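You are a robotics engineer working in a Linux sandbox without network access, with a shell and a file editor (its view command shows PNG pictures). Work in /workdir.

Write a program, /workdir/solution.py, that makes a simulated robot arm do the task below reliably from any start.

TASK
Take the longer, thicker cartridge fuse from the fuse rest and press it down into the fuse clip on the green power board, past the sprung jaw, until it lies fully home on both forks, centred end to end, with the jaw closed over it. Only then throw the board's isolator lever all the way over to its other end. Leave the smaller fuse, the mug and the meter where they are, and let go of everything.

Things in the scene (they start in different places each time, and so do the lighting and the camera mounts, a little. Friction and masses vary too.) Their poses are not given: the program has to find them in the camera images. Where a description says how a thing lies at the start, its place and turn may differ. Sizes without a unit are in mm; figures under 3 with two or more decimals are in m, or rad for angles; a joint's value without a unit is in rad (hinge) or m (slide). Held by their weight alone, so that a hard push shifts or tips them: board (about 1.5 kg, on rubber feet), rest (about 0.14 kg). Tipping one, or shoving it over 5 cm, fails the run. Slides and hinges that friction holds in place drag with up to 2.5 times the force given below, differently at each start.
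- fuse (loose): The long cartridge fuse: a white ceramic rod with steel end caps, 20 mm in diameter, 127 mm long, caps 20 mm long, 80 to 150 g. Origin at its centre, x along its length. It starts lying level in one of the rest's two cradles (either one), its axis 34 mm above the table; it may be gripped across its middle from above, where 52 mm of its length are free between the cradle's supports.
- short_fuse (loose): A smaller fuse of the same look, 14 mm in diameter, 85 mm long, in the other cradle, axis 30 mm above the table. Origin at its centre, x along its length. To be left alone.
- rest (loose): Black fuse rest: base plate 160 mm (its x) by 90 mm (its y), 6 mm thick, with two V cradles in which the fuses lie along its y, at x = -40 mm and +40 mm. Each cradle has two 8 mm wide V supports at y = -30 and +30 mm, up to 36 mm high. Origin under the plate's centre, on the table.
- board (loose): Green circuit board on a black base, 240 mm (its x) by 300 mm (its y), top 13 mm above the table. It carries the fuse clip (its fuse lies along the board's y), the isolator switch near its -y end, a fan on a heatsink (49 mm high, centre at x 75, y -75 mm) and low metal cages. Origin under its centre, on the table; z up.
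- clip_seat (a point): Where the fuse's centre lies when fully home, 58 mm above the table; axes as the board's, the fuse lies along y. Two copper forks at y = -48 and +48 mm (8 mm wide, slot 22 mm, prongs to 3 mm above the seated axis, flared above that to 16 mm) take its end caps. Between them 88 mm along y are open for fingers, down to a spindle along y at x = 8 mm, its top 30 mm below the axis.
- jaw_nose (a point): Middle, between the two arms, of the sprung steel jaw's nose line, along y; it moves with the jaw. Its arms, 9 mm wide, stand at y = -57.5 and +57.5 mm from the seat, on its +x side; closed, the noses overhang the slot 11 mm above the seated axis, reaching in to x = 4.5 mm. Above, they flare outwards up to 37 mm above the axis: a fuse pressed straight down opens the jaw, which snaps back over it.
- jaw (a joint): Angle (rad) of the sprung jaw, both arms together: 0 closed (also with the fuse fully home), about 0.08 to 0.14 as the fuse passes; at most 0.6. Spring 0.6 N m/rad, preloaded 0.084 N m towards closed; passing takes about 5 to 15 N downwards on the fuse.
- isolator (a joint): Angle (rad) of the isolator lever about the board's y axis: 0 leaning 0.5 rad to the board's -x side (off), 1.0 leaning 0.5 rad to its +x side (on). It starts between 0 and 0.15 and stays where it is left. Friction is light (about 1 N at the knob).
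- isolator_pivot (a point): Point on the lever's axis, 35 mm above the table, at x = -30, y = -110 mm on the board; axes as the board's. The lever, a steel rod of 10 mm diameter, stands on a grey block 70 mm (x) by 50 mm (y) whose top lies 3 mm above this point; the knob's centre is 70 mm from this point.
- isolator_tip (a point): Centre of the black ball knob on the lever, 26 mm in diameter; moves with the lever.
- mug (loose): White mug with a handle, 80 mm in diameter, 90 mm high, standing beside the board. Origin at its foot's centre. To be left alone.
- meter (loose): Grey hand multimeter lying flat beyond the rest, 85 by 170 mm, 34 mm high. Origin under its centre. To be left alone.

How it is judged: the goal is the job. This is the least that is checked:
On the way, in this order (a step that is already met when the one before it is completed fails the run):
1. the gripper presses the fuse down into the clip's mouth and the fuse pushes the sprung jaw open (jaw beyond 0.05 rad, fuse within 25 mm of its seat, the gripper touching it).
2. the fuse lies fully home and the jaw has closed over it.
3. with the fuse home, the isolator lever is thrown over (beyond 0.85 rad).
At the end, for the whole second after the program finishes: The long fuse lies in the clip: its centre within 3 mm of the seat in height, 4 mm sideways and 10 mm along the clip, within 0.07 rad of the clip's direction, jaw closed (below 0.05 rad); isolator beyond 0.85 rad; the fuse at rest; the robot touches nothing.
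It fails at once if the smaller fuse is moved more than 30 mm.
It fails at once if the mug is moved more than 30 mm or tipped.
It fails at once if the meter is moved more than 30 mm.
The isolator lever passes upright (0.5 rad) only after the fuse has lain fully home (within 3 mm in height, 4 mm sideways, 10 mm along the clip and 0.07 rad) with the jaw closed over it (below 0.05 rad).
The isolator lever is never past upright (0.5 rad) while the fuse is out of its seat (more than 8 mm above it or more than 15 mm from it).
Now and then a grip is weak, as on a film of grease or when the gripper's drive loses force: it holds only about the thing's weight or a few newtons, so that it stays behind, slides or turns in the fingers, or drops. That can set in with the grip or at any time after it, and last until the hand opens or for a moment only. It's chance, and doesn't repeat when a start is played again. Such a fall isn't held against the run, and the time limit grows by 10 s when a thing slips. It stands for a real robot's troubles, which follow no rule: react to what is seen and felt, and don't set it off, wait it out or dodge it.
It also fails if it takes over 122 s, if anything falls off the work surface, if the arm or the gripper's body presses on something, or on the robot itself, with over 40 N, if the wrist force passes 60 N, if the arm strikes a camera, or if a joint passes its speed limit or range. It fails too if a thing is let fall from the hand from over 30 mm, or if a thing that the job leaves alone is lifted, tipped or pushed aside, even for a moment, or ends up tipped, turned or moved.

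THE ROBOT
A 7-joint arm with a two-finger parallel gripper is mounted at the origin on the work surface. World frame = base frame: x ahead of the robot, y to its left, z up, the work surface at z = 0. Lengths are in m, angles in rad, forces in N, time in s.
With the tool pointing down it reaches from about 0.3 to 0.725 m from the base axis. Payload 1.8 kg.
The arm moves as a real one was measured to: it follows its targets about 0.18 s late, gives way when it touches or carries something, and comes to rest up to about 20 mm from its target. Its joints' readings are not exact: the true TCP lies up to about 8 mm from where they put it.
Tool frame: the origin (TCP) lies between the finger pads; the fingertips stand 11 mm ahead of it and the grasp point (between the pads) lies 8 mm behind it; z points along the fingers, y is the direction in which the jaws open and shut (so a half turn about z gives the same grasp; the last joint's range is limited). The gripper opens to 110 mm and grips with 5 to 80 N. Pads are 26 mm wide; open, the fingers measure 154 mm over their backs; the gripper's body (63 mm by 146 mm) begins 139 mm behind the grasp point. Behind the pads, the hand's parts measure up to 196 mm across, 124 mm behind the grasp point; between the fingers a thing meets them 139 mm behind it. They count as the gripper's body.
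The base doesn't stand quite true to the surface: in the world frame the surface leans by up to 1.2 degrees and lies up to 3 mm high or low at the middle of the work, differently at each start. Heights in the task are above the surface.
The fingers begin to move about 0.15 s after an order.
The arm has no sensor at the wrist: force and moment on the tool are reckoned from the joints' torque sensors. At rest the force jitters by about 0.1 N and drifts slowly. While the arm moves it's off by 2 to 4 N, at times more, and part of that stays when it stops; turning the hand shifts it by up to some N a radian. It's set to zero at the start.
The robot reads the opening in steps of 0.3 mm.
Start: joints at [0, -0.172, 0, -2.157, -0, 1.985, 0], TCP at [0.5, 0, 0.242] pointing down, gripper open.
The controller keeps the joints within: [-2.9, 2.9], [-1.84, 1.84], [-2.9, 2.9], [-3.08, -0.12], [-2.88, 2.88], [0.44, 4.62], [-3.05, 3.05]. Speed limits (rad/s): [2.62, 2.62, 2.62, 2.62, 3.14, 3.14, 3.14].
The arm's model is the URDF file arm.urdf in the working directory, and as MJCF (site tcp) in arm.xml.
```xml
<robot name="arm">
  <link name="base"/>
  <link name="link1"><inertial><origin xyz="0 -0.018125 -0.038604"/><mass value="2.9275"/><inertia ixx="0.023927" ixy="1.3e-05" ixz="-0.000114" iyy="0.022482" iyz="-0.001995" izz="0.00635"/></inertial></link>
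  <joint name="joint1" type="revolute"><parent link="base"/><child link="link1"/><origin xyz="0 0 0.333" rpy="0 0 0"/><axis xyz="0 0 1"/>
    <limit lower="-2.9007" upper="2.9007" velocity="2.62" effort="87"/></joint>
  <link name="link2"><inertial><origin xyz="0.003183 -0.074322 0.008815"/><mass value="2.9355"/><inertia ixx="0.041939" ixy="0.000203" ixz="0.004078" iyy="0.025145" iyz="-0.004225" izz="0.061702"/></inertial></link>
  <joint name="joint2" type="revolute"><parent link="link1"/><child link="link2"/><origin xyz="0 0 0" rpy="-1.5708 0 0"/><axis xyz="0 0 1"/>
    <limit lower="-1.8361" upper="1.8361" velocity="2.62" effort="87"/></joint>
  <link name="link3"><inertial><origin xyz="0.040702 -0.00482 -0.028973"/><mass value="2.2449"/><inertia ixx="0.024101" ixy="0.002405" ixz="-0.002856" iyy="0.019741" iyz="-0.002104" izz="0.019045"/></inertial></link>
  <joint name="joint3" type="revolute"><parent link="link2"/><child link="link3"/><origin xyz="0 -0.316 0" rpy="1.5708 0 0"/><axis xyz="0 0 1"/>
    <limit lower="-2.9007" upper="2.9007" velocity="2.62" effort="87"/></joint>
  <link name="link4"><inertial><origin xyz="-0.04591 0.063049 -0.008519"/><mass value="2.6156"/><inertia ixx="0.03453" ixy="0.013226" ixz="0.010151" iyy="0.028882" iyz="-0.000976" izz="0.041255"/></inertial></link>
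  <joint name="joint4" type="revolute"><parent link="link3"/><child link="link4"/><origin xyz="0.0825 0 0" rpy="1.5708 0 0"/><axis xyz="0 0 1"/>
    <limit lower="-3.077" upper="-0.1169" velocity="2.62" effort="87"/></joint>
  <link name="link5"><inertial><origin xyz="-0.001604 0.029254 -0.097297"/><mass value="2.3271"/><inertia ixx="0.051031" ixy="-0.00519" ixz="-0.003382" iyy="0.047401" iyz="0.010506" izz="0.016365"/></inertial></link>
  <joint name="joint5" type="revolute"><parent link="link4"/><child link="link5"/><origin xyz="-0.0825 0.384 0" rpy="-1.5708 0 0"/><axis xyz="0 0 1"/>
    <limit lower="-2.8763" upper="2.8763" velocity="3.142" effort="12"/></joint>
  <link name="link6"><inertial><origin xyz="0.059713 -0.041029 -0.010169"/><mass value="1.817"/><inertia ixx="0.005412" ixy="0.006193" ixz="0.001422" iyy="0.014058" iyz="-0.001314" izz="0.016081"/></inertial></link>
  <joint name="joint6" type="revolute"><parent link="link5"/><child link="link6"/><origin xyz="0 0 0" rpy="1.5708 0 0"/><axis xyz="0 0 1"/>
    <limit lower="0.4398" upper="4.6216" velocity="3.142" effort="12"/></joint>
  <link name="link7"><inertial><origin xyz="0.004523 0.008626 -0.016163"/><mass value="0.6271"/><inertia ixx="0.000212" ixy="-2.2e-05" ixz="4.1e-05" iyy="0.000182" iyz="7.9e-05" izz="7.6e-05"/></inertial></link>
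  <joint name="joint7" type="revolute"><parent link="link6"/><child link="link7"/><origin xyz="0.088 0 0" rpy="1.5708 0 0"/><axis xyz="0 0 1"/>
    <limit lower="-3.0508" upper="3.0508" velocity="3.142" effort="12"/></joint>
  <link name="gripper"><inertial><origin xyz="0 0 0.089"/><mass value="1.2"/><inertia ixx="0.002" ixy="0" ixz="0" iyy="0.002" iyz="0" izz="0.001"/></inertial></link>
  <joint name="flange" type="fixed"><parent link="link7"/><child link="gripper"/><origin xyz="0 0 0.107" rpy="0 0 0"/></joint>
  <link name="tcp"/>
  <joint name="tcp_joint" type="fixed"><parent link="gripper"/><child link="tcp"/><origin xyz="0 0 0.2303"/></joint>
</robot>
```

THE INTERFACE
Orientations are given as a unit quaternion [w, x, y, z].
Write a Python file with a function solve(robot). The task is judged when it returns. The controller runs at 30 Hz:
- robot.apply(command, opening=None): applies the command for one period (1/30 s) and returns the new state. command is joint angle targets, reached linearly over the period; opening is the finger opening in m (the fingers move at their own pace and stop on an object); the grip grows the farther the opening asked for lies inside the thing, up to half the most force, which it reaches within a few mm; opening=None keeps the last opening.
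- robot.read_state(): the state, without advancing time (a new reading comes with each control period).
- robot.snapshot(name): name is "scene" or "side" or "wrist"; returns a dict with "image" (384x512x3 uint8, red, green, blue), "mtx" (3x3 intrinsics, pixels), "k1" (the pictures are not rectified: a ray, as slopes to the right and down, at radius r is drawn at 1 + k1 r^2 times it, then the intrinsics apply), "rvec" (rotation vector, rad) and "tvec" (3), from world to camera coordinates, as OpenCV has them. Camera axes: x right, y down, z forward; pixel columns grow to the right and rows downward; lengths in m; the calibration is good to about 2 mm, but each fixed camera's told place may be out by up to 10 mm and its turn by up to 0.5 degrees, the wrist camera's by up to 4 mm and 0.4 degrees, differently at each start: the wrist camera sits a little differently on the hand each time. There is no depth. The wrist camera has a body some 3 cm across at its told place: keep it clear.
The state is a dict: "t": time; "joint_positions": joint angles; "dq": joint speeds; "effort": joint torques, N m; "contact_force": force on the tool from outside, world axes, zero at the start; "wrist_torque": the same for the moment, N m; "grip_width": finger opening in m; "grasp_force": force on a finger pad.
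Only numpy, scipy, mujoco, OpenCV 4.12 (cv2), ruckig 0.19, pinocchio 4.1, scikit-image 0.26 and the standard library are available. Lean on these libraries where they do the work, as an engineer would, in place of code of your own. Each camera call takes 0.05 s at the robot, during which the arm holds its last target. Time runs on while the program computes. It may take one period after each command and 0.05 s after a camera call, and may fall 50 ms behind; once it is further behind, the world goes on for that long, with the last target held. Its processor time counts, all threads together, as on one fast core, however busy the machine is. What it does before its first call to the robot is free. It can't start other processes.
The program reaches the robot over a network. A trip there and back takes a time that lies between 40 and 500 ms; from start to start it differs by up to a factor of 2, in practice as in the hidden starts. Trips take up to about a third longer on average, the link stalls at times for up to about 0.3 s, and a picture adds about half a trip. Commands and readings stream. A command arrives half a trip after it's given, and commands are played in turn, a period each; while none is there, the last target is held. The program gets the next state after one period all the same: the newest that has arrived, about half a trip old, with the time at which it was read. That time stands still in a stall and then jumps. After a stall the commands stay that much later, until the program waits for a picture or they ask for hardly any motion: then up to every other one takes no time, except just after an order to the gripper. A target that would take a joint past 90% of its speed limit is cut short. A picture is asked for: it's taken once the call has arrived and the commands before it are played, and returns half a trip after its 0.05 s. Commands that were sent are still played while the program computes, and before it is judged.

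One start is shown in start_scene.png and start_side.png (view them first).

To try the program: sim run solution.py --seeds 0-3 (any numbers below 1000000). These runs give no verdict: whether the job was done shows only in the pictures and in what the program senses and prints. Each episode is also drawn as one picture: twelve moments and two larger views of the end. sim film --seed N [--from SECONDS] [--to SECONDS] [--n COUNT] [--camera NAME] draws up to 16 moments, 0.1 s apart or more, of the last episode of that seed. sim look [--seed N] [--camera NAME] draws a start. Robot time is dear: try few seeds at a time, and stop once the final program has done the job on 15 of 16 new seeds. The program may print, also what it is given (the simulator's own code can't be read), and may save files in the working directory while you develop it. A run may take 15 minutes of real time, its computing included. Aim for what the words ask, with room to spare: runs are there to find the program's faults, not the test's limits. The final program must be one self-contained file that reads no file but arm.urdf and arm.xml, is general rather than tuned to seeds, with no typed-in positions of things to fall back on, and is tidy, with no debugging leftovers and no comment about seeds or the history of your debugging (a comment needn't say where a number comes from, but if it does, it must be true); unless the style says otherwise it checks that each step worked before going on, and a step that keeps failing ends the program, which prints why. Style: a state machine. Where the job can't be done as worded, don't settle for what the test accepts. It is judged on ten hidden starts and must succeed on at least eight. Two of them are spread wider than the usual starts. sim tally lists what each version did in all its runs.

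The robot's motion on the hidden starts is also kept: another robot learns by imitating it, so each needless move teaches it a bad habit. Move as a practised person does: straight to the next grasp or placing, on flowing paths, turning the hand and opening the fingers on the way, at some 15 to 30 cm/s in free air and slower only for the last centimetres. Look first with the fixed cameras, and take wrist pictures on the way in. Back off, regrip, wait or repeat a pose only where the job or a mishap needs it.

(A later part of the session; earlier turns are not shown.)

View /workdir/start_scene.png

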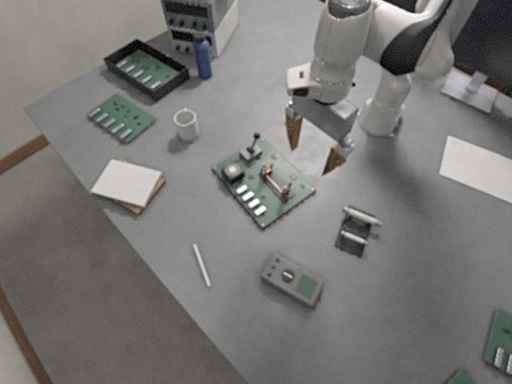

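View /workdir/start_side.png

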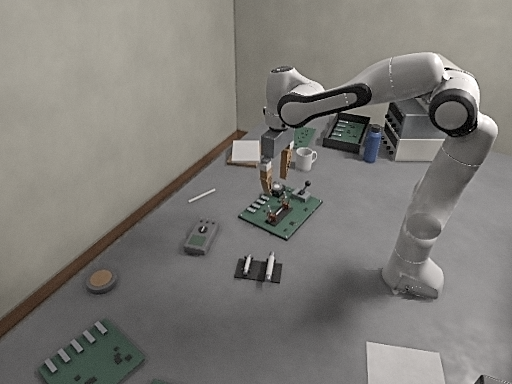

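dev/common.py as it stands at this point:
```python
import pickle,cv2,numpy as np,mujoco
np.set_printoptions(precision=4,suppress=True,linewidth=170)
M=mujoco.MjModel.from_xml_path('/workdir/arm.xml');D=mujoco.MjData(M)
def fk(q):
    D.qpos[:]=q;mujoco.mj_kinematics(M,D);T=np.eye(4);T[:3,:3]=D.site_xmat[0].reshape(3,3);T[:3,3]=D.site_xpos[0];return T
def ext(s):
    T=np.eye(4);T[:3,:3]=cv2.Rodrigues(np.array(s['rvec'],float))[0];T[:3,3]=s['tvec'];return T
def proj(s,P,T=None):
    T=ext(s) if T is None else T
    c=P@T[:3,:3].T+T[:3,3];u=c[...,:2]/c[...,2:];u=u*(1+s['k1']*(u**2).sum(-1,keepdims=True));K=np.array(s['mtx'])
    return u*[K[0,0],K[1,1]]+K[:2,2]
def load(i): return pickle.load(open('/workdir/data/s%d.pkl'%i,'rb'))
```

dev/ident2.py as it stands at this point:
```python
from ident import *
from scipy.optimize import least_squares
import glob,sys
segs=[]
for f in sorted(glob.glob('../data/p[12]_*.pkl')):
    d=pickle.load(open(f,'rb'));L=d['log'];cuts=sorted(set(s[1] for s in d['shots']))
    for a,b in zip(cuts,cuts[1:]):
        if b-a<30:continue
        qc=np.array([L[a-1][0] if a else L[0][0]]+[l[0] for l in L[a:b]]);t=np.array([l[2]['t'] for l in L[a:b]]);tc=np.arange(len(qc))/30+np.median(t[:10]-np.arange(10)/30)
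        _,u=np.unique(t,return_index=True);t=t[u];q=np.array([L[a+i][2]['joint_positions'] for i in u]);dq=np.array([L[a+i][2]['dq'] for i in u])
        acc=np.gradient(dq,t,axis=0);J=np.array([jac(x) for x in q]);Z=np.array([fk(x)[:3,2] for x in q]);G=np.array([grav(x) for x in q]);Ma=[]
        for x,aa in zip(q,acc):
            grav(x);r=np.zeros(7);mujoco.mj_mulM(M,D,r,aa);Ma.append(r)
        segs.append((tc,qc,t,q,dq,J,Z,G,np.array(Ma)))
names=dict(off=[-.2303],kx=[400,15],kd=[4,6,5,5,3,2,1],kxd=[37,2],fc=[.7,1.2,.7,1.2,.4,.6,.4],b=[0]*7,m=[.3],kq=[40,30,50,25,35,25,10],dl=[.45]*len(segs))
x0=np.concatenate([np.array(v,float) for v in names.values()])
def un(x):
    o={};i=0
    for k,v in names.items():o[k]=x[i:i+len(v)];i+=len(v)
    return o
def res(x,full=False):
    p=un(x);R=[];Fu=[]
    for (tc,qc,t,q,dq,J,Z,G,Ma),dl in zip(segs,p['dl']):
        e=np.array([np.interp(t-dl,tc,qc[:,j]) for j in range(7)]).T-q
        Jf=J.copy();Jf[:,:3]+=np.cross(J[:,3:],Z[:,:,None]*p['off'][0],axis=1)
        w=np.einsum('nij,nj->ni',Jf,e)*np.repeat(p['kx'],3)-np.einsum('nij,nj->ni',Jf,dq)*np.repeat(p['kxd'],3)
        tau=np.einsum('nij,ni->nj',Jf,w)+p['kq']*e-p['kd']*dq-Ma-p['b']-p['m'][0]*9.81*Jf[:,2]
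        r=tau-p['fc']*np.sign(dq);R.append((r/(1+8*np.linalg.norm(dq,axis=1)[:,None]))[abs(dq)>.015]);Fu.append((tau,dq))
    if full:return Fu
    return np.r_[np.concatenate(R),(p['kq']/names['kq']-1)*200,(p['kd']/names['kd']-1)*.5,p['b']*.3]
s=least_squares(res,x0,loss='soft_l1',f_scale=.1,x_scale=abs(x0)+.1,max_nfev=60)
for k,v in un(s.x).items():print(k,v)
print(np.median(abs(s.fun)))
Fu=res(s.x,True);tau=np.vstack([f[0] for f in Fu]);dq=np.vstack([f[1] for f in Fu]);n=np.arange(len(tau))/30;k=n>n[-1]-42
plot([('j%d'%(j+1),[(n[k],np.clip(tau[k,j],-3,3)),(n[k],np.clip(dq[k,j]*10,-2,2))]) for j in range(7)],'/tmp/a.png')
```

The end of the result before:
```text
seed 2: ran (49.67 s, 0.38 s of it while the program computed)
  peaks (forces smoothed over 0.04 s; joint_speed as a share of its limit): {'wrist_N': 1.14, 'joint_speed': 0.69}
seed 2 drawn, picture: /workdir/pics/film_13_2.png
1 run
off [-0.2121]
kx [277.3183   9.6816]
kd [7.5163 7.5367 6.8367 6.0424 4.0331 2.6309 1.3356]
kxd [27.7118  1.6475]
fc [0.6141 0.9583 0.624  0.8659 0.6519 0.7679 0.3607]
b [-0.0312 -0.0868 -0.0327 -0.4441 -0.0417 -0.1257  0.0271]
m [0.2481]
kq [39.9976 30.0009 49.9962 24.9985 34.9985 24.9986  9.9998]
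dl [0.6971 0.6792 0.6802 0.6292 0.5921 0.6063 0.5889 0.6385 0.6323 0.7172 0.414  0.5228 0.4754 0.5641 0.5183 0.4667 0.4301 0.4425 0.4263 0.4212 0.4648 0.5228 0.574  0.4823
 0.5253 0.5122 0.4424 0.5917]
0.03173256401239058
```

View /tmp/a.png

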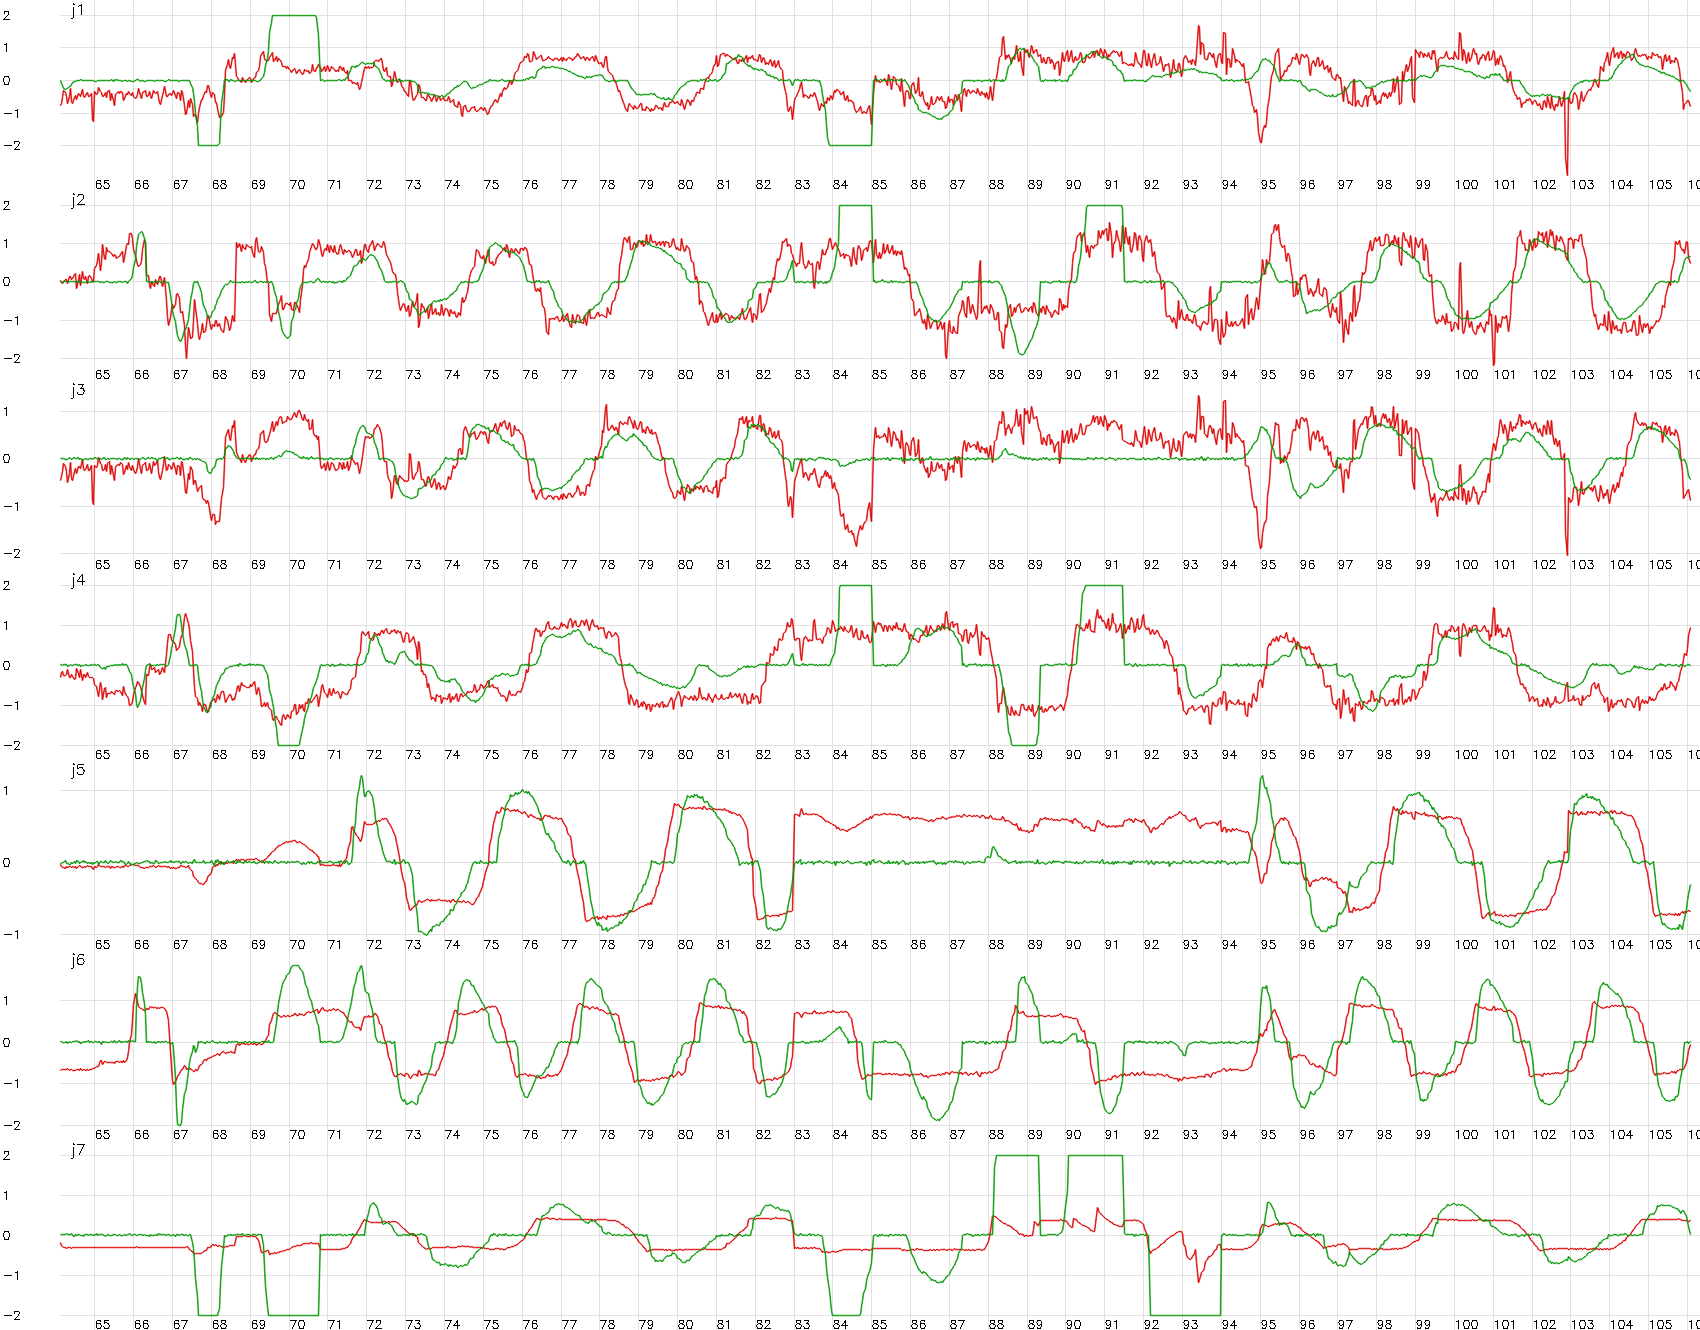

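```bash
cd /workdir/dev; python - <<'E'
s=open('ident2.py').read()
s=s.replace("m=[.3],","m=[.3],fl=[.01,.01],mc=[0.,0,0],")
s=s.replace("r=tau-p['fc']*np.sign(dq);R.append((r/(1+8*np.linalg.norm(dq,axis=1)[:,None]))[abs(dq)>.015]);","""fc=np.tile(p['fc'],(len(q),1));fc[:,[1,3]]+=p['fl']*abs(G[:,[1,3]])
        r=np.where(abs(dq)>.012,tau-fc*np.sign(dq),tau-np.clip(tau,-fc,fc));K=np.einsum('nij,i,nik->njk',Jf,np.repeat(p['kx'],3),Jf)+np.diag(p['kq'])
        rq=np.linalg.solve(K,r[...,None])[...,0];R.append((np.c_[rq*30,np.einsum('nij,nj->ni',J[:,:3],rq)*100]/(1+8*np.linalg.norm(dq,axis=1)[:,None])).ravel());""")
s=s.replace("mc=[0.,0,0],","").replace("max_nfev=60","max_nfev=25").replace("f_scale=.1","f_scale=.02")
s=s.replace("print(np.median(abs(s.fun)))","print(s.cost)")
open('ident3.py','w').write(s)
open('ident4.py','w').write(s.replace("p['b']*.3","p['b']*.3,(p['kx']/[400,15]-1)*300,(p['off']+.2303)*1000"))
E
export OMP_NUM_THREADS=1 OPENBLAS_NUM_THREADS=1; python ident3.py > /tmp/o3 & python ident4.py; wait; cat /tmp/o3
```

```text
off [-0.2303]
kx [400.0077  15.004 ]
kd [4.8575 5.1456 5.0662 4.8003 3.4356 2.0127 1.0411]
kxd [37.9173  2.2043]
fc [0.824  1.029  0.7696 1.1418 0.6749 0.8695 0.4437]
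b [ 0.0002 -0.0223  0.0017 -0.0247  0.0011 -0.0177  0.0143]
m [0.2709]
fl [0.0179 0.0018]
kq [40.0048 29.9987 50.0004 25.0009 34.8326 24.9971 10.    ]
dl [0.7203 0.6536 0.706  0.6549 0.6186 0.622  0.564  0.667  0.6601 0.7391 0.4292 0.5054 0.5234 0.5907 0.5459 0.4914 0.435  0.4662 0.4499 0.4494 0.4881 0.5413 0.5998 0.4956
 0.5422 0.527  0.4577 0.6033]
8.871209057359783
off [-0.2078]
kx [398.8655  13.5919]
kd [4.9356 5.0922 5.0535 4.7615 3.4758 2.0248 1.033 ]
kxd [37.7799  2.0698]
fc [0.8391 0.995  0.7649 1.1359 0.6819 0.8725 0.4265]
b [-0.0001 -0.0246  0.0018 -0.0272  0.0004 -0.0202  0.0169]
m [0.2617]
fl [0.0178 0.0024]
kq [40.0112 29.9988 50.0005 25.0008 34.9991 24.9926 10.    ]
dl [0.7178 0.6496 0.7057 0.653  0.6186 0.6204 0.5632 0.6674 0.6565 0.7388 0.4275 0.5054 0.5241 0.5889 0.547  0.4895 0.4335 0.466  0.4475 0.449  0.4862 0.5401 0.5984 0.4918
 0.5409 0.5258 0.4563 0.6019]
8.644253225633983
```

```bash
cd /workdir/dev; python -c "
from common import *
import glob
Tc=np.linalg.inv(ext(load(0)['wrist'])@fk(load(0)['s']['joint_positions']));print(repr(Tc))
d=pickle.load(open('../data/p1_4733.pkl','rb'));S=d['shots'];out=[]
for k in (2,5,7,8):
  s=S[k][2];w=S[k][3]['grip_width'];print(w);im=cv2.resize(s['image'][...,::-1],None,fx=3,fy=3,interpolation=2)
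  for g in(-1,1):
    P=np.array([[.013,g*w/2,-.1],[.013,g*w/2,.011],[-.013,g*w/2,.011],[-.013,g*w/2,-.1]]);u=(proj(s,P,np.linalg.inv(Tc))+.5)*3-.5
    cv2.polylines(im,[(u*16).astype('i4')],0,(255,0,0),1,16,4)
  out.append(im[250:1152,250:1250])
cv2.imwrite('/tmp/a.png',np.vstack([np.hstack(out[:2]),np.hstack(out[2:])]))
d=pickle.load(open(glob.glob('../data/p2*')[0],'rb'));S=d['shots']
cv2.imwrite('/tmp/b.png',cv2.resize(np.vstack([np.hstack([S[k][2]['image'][...,::-1] for k in r]) for r in ((5,6),(7,8))]),None,fx=2,fy=2,interpolation=2))
"
```

View /tmp/a.png

View /tmp/b.png

```text
array([[ 0.0006, -0.973 , -0.2308,  0.0751],
       [ 1.    ,  0.0007, -0.0003,  0.0249],
       [ 0.0005, -0.2308,  0.973 , -0.2105],
       [ 0.    ,  0.    ,  0.    ,  1.    ]])
0.11063
0.060099
0.020033
0.049933
```

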